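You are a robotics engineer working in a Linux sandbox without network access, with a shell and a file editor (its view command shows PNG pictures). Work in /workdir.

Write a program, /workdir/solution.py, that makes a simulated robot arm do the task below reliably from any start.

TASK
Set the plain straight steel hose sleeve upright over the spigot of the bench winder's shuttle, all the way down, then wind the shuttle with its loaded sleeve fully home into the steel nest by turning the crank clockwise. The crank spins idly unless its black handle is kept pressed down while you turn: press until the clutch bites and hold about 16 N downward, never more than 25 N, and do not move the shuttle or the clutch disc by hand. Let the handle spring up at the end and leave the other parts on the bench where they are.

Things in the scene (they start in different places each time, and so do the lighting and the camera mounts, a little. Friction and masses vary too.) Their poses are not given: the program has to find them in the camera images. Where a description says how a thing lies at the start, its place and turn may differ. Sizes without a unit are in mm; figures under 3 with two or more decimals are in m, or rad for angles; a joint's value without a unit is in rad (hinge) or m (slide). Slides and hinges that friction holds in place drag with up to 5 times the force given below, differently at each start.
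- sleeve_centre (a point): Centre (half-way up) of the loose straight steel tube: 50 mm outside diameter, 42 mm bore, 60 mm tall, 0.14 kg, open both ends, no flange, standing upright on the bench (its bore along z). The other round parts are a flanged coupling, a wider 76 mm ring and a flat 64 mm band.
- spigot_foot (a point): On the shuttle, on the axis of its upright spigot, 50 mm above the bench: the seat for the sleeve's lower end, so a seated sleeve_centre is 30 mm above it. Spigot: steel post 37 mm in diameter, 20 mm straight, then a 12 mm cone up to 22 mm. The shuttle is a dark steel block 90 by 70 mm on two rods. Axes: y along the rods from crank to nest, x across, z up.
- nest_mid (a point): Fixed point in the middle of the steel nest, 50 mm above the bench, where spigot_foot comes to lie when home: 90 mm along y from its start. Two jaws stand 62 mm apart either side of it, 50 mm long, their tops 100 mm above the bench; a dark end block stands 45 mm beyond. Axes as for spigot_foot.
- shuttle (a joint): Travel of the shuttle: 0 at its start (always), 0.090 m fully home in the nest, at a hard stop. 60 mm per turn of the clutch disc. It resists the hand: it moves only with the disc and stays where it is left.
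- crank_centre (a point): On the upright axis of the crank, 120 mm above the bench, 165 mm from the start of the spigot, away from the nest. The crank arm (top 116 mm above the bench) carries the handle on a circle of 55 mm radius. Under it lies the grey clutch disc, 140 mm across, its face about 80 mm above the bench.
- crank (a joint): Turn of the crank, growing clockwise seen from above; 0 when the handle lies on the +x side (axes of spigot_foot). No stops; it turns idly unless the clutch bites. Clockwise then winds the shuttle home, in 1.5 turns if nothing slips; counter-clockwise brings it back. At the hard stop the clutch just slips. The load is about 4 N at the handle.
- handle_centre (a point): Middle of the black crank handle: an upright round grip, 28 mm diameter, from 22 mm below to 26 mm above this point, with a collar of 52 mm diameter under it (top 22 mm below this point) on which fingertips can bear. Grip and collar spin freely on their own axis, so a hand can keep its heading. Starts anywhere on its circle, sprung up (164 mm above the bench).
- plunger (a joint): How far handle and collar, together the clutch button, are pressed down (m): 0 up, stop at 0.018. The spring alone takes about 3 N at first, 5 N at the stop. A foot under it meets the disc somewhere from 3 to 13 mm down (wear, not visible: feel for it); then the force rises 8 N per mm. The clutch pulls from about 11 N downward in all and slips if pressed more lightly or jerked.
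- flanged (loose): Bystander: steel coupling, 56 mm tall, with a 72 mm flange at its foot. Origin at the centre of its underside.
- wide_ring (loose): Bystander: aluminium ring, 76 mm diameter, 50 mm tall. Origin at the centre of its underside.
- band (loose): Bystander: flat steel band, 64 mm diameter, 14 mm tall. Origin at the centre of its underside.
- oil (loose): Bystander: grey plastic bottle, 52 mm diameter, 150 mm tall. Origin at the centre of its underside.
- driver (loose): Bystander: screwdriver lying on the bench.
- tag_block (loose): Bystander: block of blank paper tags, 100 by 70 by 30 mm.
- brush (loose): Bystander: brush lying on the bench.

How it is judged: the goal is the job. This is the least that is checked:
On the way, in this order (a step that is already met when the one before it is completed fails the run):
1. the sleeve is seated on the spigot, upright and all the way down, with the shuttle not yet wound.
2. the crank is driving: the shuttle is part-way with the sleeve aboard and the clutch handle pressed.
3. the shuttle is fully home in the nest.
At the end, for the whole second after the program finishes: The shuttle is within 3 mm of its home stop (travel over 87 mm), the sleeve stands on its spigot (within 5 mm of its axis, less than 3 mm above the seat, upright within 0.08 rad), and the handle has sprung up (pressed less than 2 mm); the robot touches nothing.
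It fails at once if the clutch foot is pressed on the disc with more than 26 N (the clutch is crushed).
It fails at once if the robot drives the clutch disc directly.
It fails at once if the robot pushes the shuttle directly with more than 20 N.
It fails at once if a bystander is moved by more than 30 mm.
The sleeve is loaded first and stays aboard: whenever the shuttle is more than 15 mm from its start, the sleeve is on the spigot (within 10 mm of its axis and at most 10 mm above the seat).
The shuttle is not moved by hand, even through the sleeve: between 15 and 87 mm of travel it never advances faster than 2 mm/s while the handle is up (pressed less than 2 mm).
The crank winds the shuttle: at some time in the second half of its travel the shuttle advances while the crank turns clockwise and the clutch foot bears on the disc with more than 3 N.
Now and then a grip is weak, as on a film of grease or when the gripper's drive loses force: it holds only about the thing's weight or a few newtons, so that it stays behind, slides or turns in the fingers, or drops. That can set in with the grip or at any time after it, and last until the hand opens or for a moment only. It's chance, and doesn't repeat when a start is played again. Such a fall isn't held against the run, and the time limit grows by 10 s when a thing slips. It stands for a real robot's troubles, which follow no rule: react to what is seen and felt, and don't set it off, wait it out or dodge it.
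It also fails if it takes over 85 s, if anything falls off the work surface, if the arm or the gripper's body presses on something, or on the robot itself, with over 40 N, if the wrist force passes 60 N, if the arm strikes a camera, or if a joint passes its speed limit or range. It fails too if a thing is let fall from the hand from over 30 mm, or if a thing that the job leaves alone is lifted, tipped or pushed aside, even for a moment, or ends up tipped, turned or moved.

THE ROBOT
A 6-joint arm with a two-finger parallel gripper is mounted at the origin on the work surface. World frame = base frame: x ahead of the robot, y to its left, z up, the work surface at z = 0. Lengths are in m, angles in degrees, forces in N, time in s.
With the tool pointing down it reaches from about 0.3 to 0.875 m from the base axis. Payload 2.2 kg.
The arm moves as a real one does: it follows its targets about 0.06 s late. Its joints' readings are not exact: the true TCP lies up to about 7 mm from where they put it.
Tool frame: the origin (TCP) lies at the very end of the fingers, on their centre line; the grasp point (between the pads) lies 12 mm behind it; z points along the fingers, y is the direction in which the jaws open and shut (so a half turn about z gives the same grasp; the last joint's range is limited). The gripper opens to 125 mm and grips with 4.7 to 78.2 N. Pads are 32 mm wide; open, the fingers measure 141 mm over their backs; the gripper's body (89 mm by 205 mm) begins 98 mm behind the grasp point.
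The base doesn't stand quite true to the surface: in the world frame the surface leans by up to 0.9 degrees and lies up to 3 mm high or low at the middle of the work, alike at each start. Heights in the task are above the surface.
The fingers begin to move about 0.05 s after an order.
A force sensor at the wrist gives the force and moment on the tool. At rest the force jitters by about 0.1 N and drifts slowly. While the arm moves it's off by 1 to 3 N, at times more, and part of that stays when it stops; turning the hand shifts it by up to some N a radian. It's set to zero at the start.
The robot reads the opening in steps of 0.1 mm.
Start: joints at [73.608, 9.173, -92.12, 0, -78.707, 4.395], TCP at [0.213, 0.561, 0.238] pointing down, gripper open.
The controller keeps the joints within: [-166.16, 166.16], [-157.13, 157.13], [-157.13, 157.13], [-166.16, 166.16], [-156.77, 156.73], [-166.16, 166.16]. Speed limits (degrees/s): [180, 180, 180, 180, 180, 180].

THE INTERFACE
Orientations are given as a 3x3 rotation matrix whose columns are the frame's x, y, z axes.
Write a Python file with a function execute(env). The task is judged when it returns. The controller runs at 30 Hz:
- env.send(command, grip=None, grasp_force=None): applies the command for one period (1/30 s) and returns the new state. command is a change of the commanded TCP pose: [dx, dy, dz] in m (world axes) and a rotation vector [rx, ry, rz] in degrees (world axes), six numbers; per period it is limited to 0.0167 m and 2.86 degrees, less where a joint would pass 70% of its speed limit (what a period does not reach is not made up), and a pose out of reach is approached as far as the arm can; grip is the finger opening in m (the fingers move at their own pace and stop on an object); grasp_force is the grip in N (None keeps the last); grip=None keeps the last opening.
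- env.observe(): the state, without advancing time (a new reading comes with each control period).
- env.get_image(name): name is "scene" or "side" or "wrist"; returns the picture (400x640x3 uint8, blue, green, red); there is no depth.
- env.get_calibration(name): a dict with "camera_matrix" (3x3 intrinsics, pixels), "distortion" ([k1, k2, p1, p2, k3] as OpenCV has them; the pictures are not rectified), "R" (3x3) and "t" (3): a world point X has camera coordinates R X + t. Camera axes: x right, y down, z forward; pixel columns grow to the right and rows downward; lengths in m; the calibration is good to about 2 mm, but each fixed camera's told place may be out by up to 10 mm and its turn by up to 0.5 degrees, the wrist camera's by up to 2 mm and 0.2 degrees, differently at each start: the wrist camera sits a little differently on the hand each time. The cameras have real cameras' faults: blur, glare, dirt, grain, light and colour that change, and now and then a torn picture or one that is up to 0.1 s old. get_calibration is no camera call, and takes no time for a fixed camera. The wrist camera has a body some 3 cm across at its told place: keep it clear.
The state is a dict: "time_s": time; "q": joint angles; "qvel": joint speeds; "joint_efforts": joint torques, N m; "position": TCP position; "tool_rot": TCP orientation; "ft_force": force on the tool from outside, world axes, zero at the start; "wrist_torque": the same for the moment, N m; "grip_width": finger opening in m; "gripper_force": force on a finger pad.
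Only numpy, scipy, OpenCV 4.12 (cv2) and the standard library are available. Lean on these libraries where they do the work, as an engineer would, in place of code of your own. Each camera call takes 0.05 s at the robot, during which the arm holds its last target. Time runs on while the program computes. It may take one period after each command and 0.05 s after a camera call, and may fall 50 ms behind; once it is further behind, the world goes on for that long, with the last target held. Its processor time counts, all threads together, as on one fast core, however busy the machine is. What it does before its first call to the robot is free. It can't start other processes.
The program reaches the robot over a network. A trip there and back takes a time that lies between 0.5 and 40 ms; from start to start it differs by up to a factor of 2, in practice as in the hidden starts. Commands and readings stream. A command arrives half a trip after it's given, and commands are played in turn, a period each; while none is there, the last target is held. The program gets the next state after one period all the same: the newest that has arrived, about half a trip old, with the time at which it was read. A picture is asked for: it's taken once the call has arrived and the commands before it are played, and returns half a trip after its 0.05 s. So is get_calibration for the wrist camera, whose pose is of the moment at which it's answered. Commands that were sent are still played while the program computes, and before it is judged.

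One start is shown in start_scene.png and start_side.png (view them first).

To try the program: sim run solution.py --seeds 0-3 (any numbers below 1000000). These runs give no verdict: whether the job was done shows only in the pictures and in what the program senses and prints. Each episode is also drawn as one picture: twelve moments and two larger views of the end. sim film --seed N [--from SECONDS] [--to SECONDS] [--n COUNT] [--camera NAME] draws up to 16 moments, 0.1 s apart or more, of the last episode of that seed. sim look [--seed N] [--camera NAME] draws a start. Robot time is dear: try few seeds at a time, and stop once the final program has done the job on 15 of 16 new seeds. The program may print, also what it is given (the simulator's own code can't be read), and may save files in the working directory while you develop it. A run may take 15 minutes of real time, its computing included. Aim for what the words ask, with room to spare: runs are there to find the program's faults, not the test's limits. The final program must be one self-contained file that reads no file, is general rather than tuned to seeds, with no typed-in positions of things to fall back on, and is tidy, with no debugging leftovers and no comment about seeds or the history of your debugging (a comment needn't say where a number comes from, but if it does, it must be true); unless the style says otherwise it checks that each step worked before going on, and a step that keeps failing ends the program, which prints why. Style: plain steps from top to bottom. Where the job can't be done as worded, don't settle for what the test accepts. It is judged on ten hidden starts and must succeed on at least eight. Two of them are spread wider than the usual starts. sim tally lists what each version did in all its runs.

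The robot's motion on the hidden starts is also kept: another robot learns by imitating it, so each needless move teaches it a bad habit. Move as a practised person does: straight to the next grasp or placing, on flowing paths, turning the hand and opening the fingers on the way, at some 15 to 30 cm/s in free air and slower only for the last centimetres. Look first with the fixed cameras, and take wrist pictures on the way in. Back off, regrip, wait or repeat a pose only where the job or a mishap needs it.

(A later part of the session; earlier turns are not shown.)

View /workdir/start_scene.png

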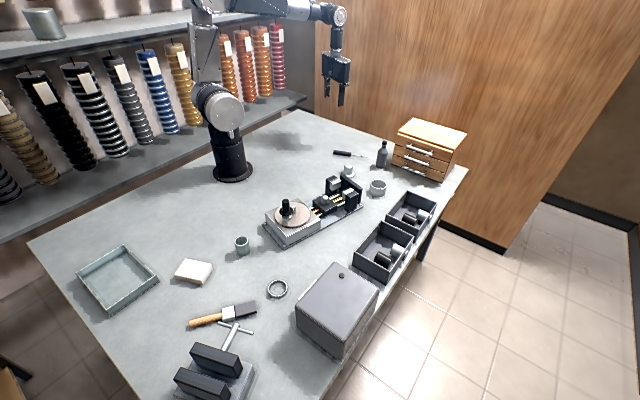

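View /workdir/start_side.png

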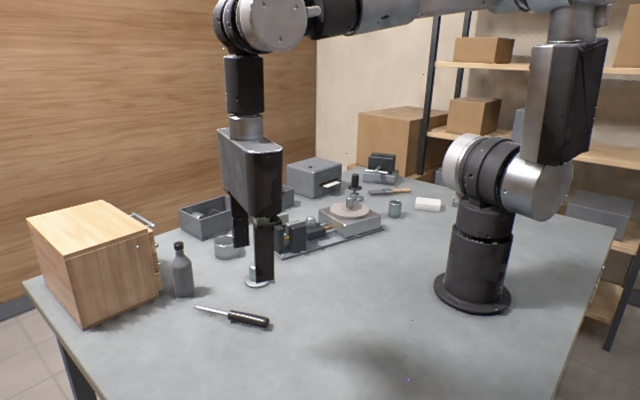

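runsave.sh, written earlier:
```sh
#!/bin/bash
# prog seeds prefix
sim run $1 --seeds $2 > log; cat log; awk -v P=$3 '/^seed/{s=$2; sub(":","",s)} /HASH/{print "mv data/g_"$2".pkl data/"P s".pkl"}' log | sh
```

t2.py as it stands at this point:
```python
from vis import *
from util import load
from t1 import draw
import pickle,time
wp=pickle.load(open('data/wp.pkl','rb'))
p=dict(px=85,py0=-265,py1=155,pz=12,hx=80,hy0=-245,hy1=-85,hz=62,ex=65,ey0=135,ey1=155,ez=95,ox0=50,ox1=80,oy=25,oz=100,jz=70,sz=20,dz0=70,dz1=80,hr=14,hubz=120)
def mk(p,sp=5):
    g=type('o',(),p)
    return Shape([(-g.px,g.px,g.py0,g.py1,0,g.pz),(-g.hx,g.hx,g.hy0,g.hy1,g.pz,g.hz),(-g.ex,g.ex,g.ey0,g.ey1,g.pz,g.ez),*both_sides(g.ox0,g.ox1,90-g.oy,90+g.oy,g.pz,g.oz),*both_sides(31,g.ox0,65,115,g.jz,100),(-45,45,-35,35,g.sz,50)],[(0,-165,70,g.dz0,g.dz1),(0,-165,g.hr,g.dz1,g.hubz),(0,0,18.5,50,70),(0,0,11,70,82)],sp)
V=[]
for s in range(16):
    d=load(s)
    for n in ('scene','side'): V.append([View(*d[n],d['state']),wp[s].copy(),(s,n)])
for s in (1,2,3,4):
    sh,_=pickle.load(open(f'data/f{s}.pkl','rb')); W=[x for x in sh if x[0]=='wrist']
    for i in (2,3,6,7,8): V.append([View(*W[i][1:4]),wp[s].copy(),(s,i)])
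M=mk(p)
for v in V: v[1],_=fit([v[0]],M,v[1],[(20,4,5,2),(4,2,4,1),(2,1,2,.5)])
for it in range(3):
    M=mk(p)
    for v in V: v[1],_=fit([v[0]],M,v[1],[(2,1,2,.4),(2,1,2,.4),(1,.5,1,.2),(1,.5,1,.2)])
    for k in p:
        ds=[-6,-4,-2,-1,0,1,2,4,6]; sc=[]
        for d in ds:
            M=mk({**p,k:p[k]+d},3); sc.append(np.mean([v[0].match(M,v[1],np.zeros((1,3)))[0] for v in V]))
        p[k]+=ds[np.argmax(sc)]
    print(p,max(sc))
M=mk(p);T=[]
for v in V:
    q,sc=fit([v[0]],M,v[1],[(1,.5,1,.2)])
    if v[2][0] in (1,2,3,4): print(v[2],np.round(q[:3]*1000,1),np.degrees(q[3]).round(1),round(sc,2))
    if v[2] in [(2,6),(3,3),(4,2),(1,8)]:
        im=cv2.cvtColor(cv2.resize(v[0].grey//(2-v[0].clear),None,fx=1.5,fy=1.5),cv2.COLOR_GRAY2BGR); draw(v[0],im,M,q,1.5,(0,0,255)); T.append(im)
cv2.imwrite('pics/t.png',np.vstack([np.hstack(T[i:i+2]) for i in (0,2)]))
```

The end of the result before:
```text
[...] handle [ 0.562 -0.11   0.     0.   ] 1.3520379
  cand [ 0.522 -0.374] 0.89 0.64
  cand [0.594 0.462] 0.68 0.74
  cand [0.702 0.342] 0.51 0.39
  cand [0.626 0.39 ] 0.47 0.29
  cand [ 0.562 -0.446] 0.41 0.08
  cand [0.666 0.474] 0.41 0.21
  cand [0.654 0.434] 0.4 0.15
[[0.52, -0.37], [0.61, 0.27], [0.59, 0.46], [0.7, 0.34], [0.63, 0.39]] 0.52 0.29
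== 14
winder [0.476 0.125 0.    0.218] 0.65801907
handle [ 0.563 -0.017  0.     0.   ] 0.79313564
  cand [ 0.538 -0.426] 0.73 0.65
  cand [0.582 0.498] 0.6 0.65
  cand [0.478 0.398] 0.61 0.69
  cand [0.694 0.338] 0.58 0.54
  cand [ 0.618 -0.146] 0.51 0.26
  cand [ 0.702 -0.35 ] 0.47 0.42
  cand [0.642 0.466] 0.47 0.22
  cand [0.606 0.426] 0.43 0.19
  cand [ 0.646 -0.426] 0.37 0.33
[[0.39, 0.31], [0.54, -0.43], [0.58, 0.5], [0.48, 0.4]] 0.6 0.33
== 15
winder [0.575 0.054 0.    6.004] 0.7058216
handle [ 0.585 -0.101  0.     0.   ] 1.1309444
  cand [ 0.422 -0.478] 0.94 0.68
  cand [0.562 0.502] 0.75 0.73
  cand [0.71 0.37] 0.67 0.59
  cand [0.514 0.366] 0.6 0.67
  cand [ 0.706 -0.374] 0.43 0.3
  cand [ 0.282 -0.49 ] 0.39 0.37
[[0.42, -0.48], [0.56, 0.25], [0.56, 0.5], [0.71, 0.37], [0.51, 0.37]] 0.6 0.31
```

```bash
cd /workdir; cat solution.py tail.py > dev.py; time ./runsave.sh dev.py 1-2 r | grep -v cand
```

```text
seed 1: ran (23.53 s, 0.17 s of it while the program computed)
  peaks (forces smoothed over 0.04 s; joint_speed as a share of its limit): {'wrist_N': 23.16, 'joint_speed': 0.31}
  printed:
     0.36 winder [0.5445 0.1446 0.     0.2705] 0.6393918
     0.42 handle [ 0.6435 -0.011   0.      0.    ] 1.2182314
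     0.47 bottle [0.6112 0.4824 0.     0.    ] 0.55900335
     2.27   wrist sleeve [ 0.4412  0.3474 -0.013 ] 1.04 0.6
     3.77 gripped 0.050024 [ 0.3135  0.4293 -1.3904]
     5.71 held [ -1.1231  -2.3803 -31.    ] 0.9243090504505594 0.050024
     5.71 winder [ 0.5324  0.1523 -0.008   0.2845] 0.8918199524931285
     8.18 seated -2.953761539679578 [-1.7039 -0.2776  8.5276] [-0.0143 -0.0073 -4.194 ]
    10.15 frame [ 0.5298  0.1519 -0.011   0.288 ] 0.8332449285512042
    10.15 handle [ 0.6315 -0.0097 -0.011   0.    ] 0.9067613
    10.15 handle [ 0.6336 -0.0086 -0.013   0.    ] 0.9524771571159363 0.05700565168523739
    11.35 touch [0.4154 0.0627 6.0719] [-1.916   0.3876  2.5938]
    20.62 wound 20.6167
    22.23 end [ 1.3519 92.284  45.    ] 1.3756096363067627 0.9750916091262871
    HASH c03ad5
seed 2: ran (29.03 s, 0.16 s of it while the program computed)
  peaks (forces smoothed over 0.04 s; joint_speed as a share of its limit): {'wrist_N': 32.82, 'joint_speed': 0.25}
  printed:
     0.36 winder [0.5365 0.1366 0.     6.0388] 0.6688721
     0.42 handle [0.5154 0.0282 0.     0.    ] 1.2920815
     0.47 bottle [ 0.4795 -0.3195  0.      0.    ] 0.42641017
     4.38   wrist sleeve [ 0.6635 -0.2922 -0.002 ] 0.77 0.38
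     6.47 gripped 0.0017679999999999998 [-0.5118  0.2395 -0.4034]
     9.49 held [  8.9927   1.8921 -33.    ] 0.26912592351436615 0.000416
     9.49 winder [ 0.5298  0.1339 -0.012   6.0511] 0.8104700357559694
    11.69 seated 3.809260691719385 [-1.9131  0.0397  7.6708] [-0.0564  0.      2.4087]
    13.54 frame [ 0.5293  0.1334 -0.013   6.0545] 0.8509199915943058
    13.54 handle [ 0.5135  0.0233 -0.013   0.    ] 0.9968221
    13.54 handle [ 0.5126  0.0238 -0.011   0.    ] 1.0051438808441162 0.05508304791114718
    14.91 touch [ 1.6676 -0.0044  4.1752] [-0.7171  0.2257  2.973 ]
    25.64 wound 25.6417
    27.73 end [43.6939 43.1978 44.    ] 0.45609843730926514 0.9224973505502069
    HASH 9a4c28
seed 1 drawn, picture: /workdir/pics/film_22_1.png
seed 2 drawn, picture: /workdir/pics/film_22_2.png
2 run

real	2m34.857s
user	0m0.106s
sys	0m0.083s
```

View /workdir/pics/film_22_1.png

```bash
cd /workdir; grep -A12 'seed 2:' log; cat > show.py <<'E'
import sys,pickle,cv2,numpy as np
T=[]
for f in sys.argv[1:]:
    sh,log=pickle.load(open(f'data/{f}.pkl','rb'))
    for x in sh:
        if x[0]=='wrist':
            im=x[1].copy(); cv2.putText(im,f"{f} {x[3]['time_s']:.1f}",(5,390),0,.7,(0,255,0),2); T.append(im)
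while len(T)%4: T.append(T[0]*0)
cv2.imwrite('pics/t.png',cv2.resize(np.vstack([np.hstack(T[i:i+4]) for i in range(0,len(T),4)]),None,fx=.78,fy=.78,interpolation=cv2.INTER_AREA))
E
cat > plot.py <<'E'
import sys,pickle,cv2,numpy as np
def panel(t,ys,names,lo,hi,h=220,w=1800):
    im=np.full((h,w,3),255,np.uint8); X=lambda t_:(t_-t[0])/(t[-1]-t[0])*(w-50)+45; Y=lambda y:(hi-y)/(hi-lo)*(h-1)
    st=10**np.floor(np.log10((hi-lo)/3)); st*=1 if (hi-lo)/st<8 else 2 if (hi-lo)/st<16 else 5
    for y in np.arange(np.ceil(lo/st)*st,hi,st): cv2.line(im,(45,int(Y(y))),(w,int(Y(y))),(215,)*3); cv2.putText(im,'%g'%round(y,3),(0,int(Y(y))+4),0,.4,(0,0,0))
    for s in range(int(t[0])+1,int(t[-1])+1): cv2.line(im,(int(X(s)),0),(int(X(s)),h),(215,)*3); cv2.putText(im,str(s),(int(X(s)),h-3),0,.4,(0,0,0))
    for i,(y,n) in enumerate(zip(ys,names)):
        c=[(0,0,220),(0,150,0),(220,0,0),(0,0,0)][i]; cv2.polylines(im,[np.c_[X(t),Y(y)].astype(np.int32)],False,c,1,cv2.LINE_AA); cv2.putText(im,n,(60+120*i,14),0,.5,c)
    im[-1]=0
    return im
P=[]
for f in sys.argv[1:]:
    sh,log=pickle.load(open(f'data/{f}.pkl','rb'))
    t=np.array([s['time_s'] for _,_,s in log]); F=np.array([s['ft_force'] for _,_,s in log]); p=np.array([s['position'] for _,_,s in log]); g=np.array([s['grip_width'] for _,_,s in log]); gf=np.array([s['gripper_force'] for _,_,s in log])
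    cmd=sh[0][3]['position']+np.cumsum([c[:3] for c,_,_ in log],0)
    m=(F[:,2]>11)&(g<.032)&(g>.024)&(p[:,2]>.1)
    if m.sum()>30:
        c=np.linalg.lstsq(np.c_[2*p[m,:2],np.ones(m.sum())],(p[m,:2]**2).sum(1),rcond=None)[0][:2]
        u=p[:,:2]-c; r=np.linalg.norm(u,axis=1); u/=r[:,None]; fr=(F[:,:2]*u).sum(1); ft=F[:,0]*-u[:,1]+F[:,1]*u[:,0]
        k=slice(max(np.argmax(m)-60,0),np.nonzero(m)[0][-1]+20)
    P.append(panel(t,[*F.T,gf/5],[f+' fx','fy','fz','grip/5'],-12,24))
    v=np.r_[0,np.linalg.norm(np.diff(p,axis=0),axis=1)/np.maximum(np.diff(t),1e-3)]
    P.append(panel(t,[p[:,2],g,v],['z','width','speed'],0,.35,160))
    if m.sum()>30:
        P.append(panel(t[k],[fr[k],ft[k],F[k,2]],['fr','ft','fz'],-12,24))
        P.append(panel(t[k],[(r[k]-.055)*1e3,(np.linalg.norm(cmd[k,:2]-c,axis=1)-.055)*1e3,(p[k,2]-p[m,2].mean())*1e3,(cmd[k,2]-p[m,2].mean())*1e3],['r','rcmd','z','zcmd'],-5,5,160))
cv2.imwrite('pics/p.png',np.vstack(P))
E
python3 show.py r1 r2; python3 plot.py r1 r2
```

View /workdir/pics/t.png

View /workdir/pics/p.png

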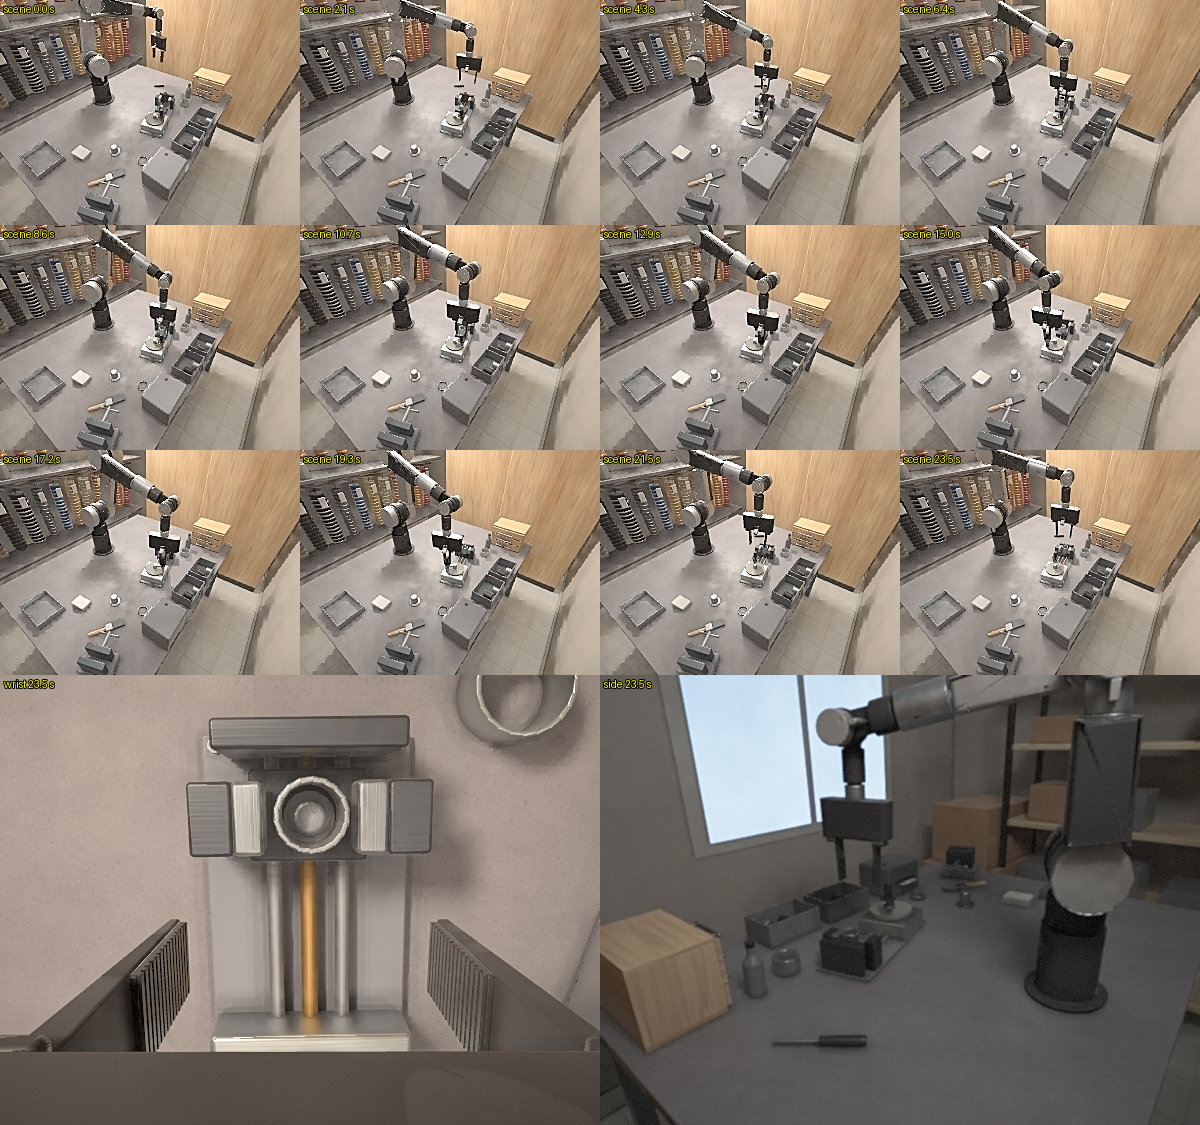

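```text
seed 2: ran (29.03 s, 0.16 s of it while the program computed)
  peaks (forces smoothed over 0.04 s; joint_speed as a share of its limit): {'wrist_N': 32.82, 'joint_speed': 0.25}
  printed:
     0.36 winder [0.5365 0.1366 0.     6.0388] 0.6688721
     0.42 handle [0.5154 0.0282 0.     0.    ] 1.2920815
     0.47   cand [ 0.482 -0.322] 1.01 0.75
     0.47   cand [0.702 0.338] 0.58 0.48
     0.47   cand [0.57  0.494] 0.58 0.64
     0.47   cand [ 0.466 -0.378] 0.46 0.32
     0.47   cand [0.47 0.41] 0.4 0.5
     0.47   cand [0.734 0.242] 0.38 0.25
     0.47 bottle [ 0.4795 -0.3195  0.      0.    ] 0.42641017
     4.38   wrist sleeve [ 0.6635 -0.2922 -0.002 ] 0.77 0.38
```

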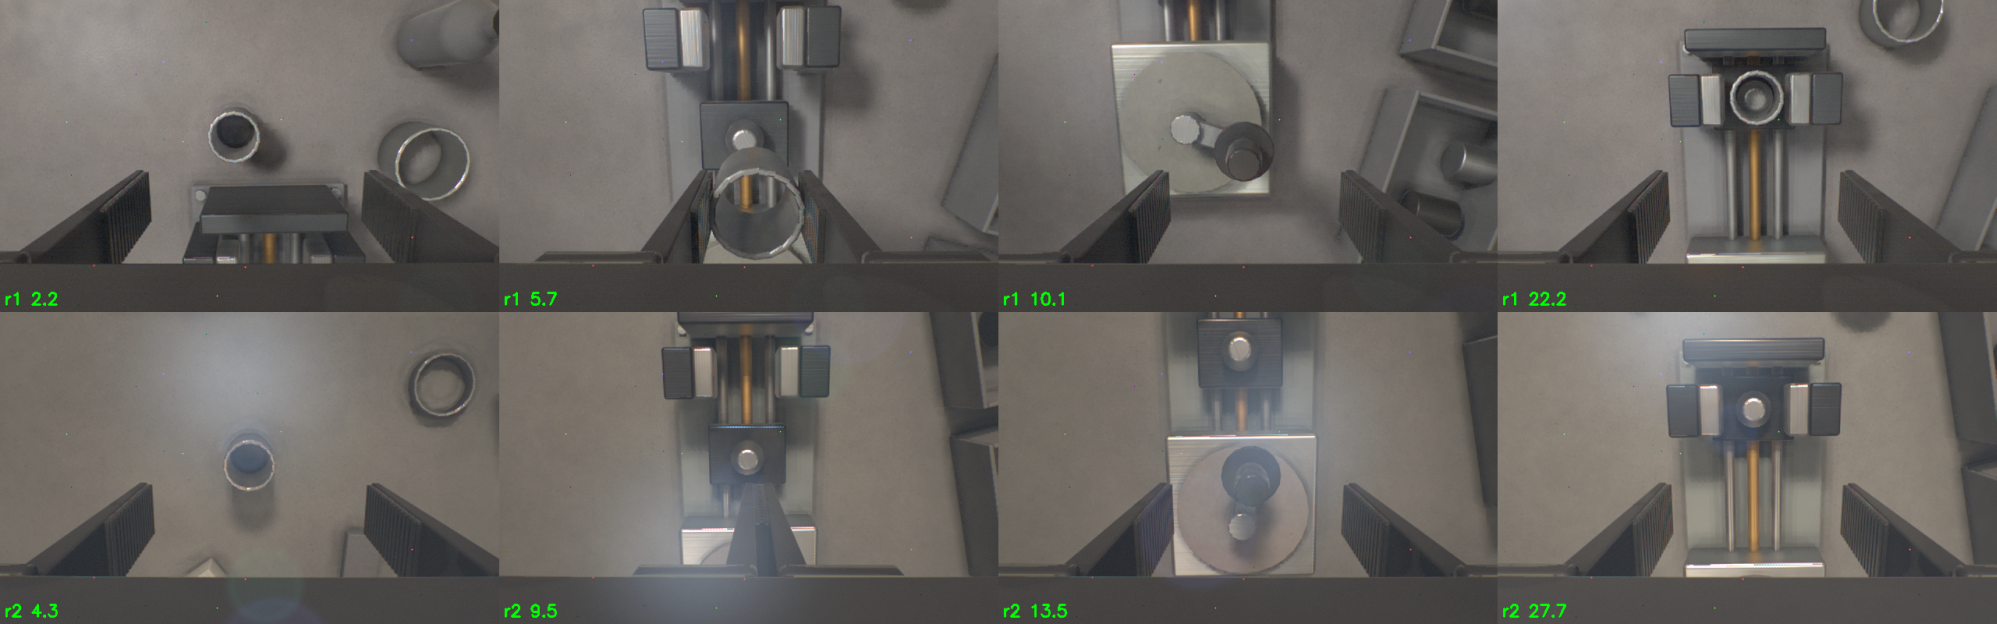

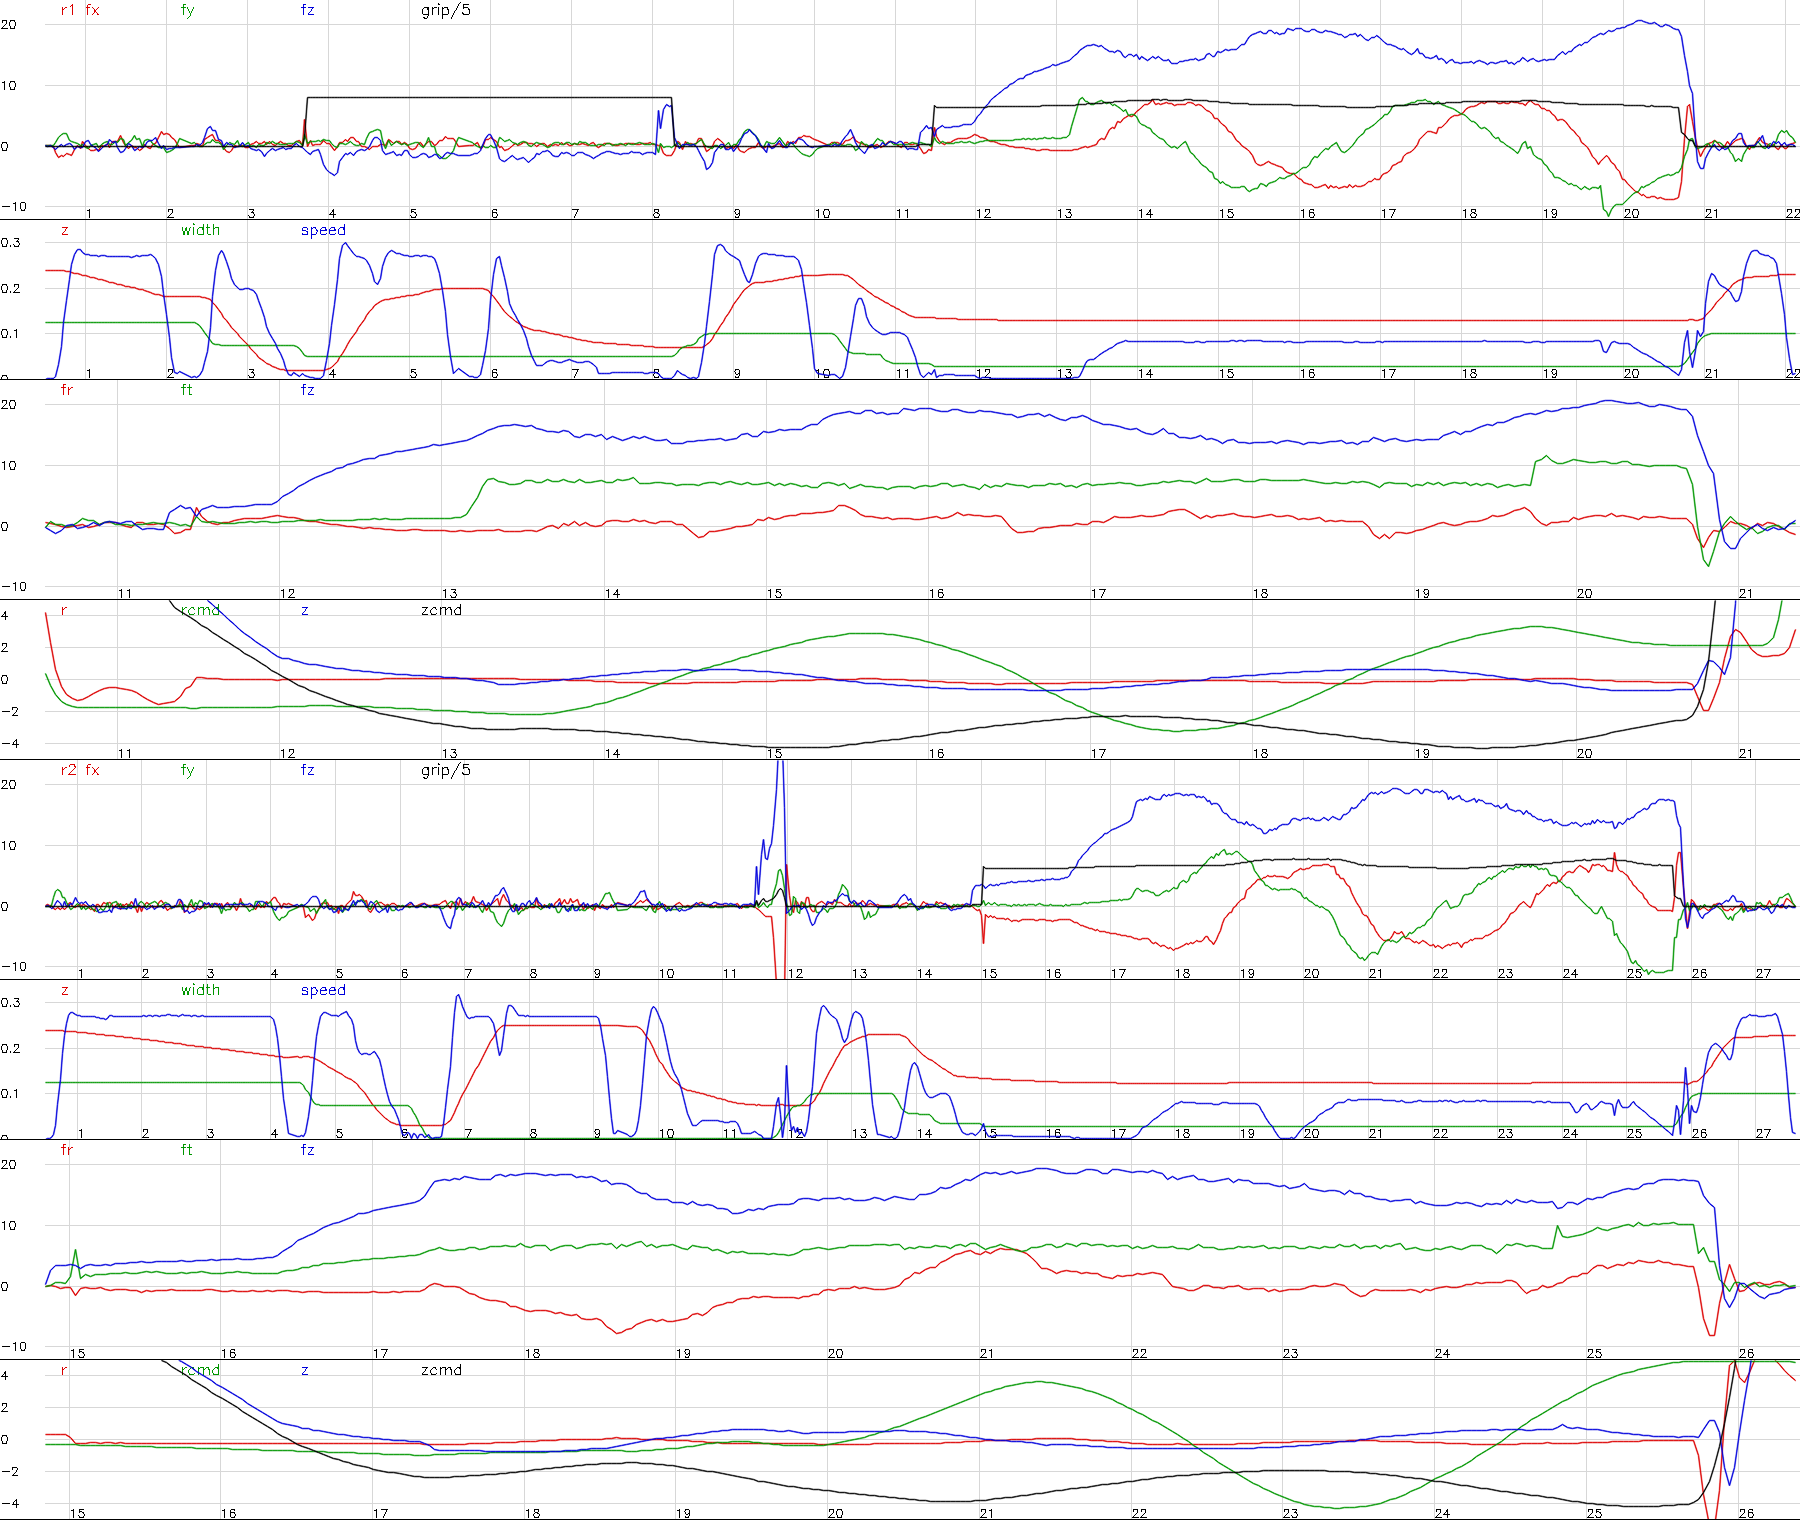

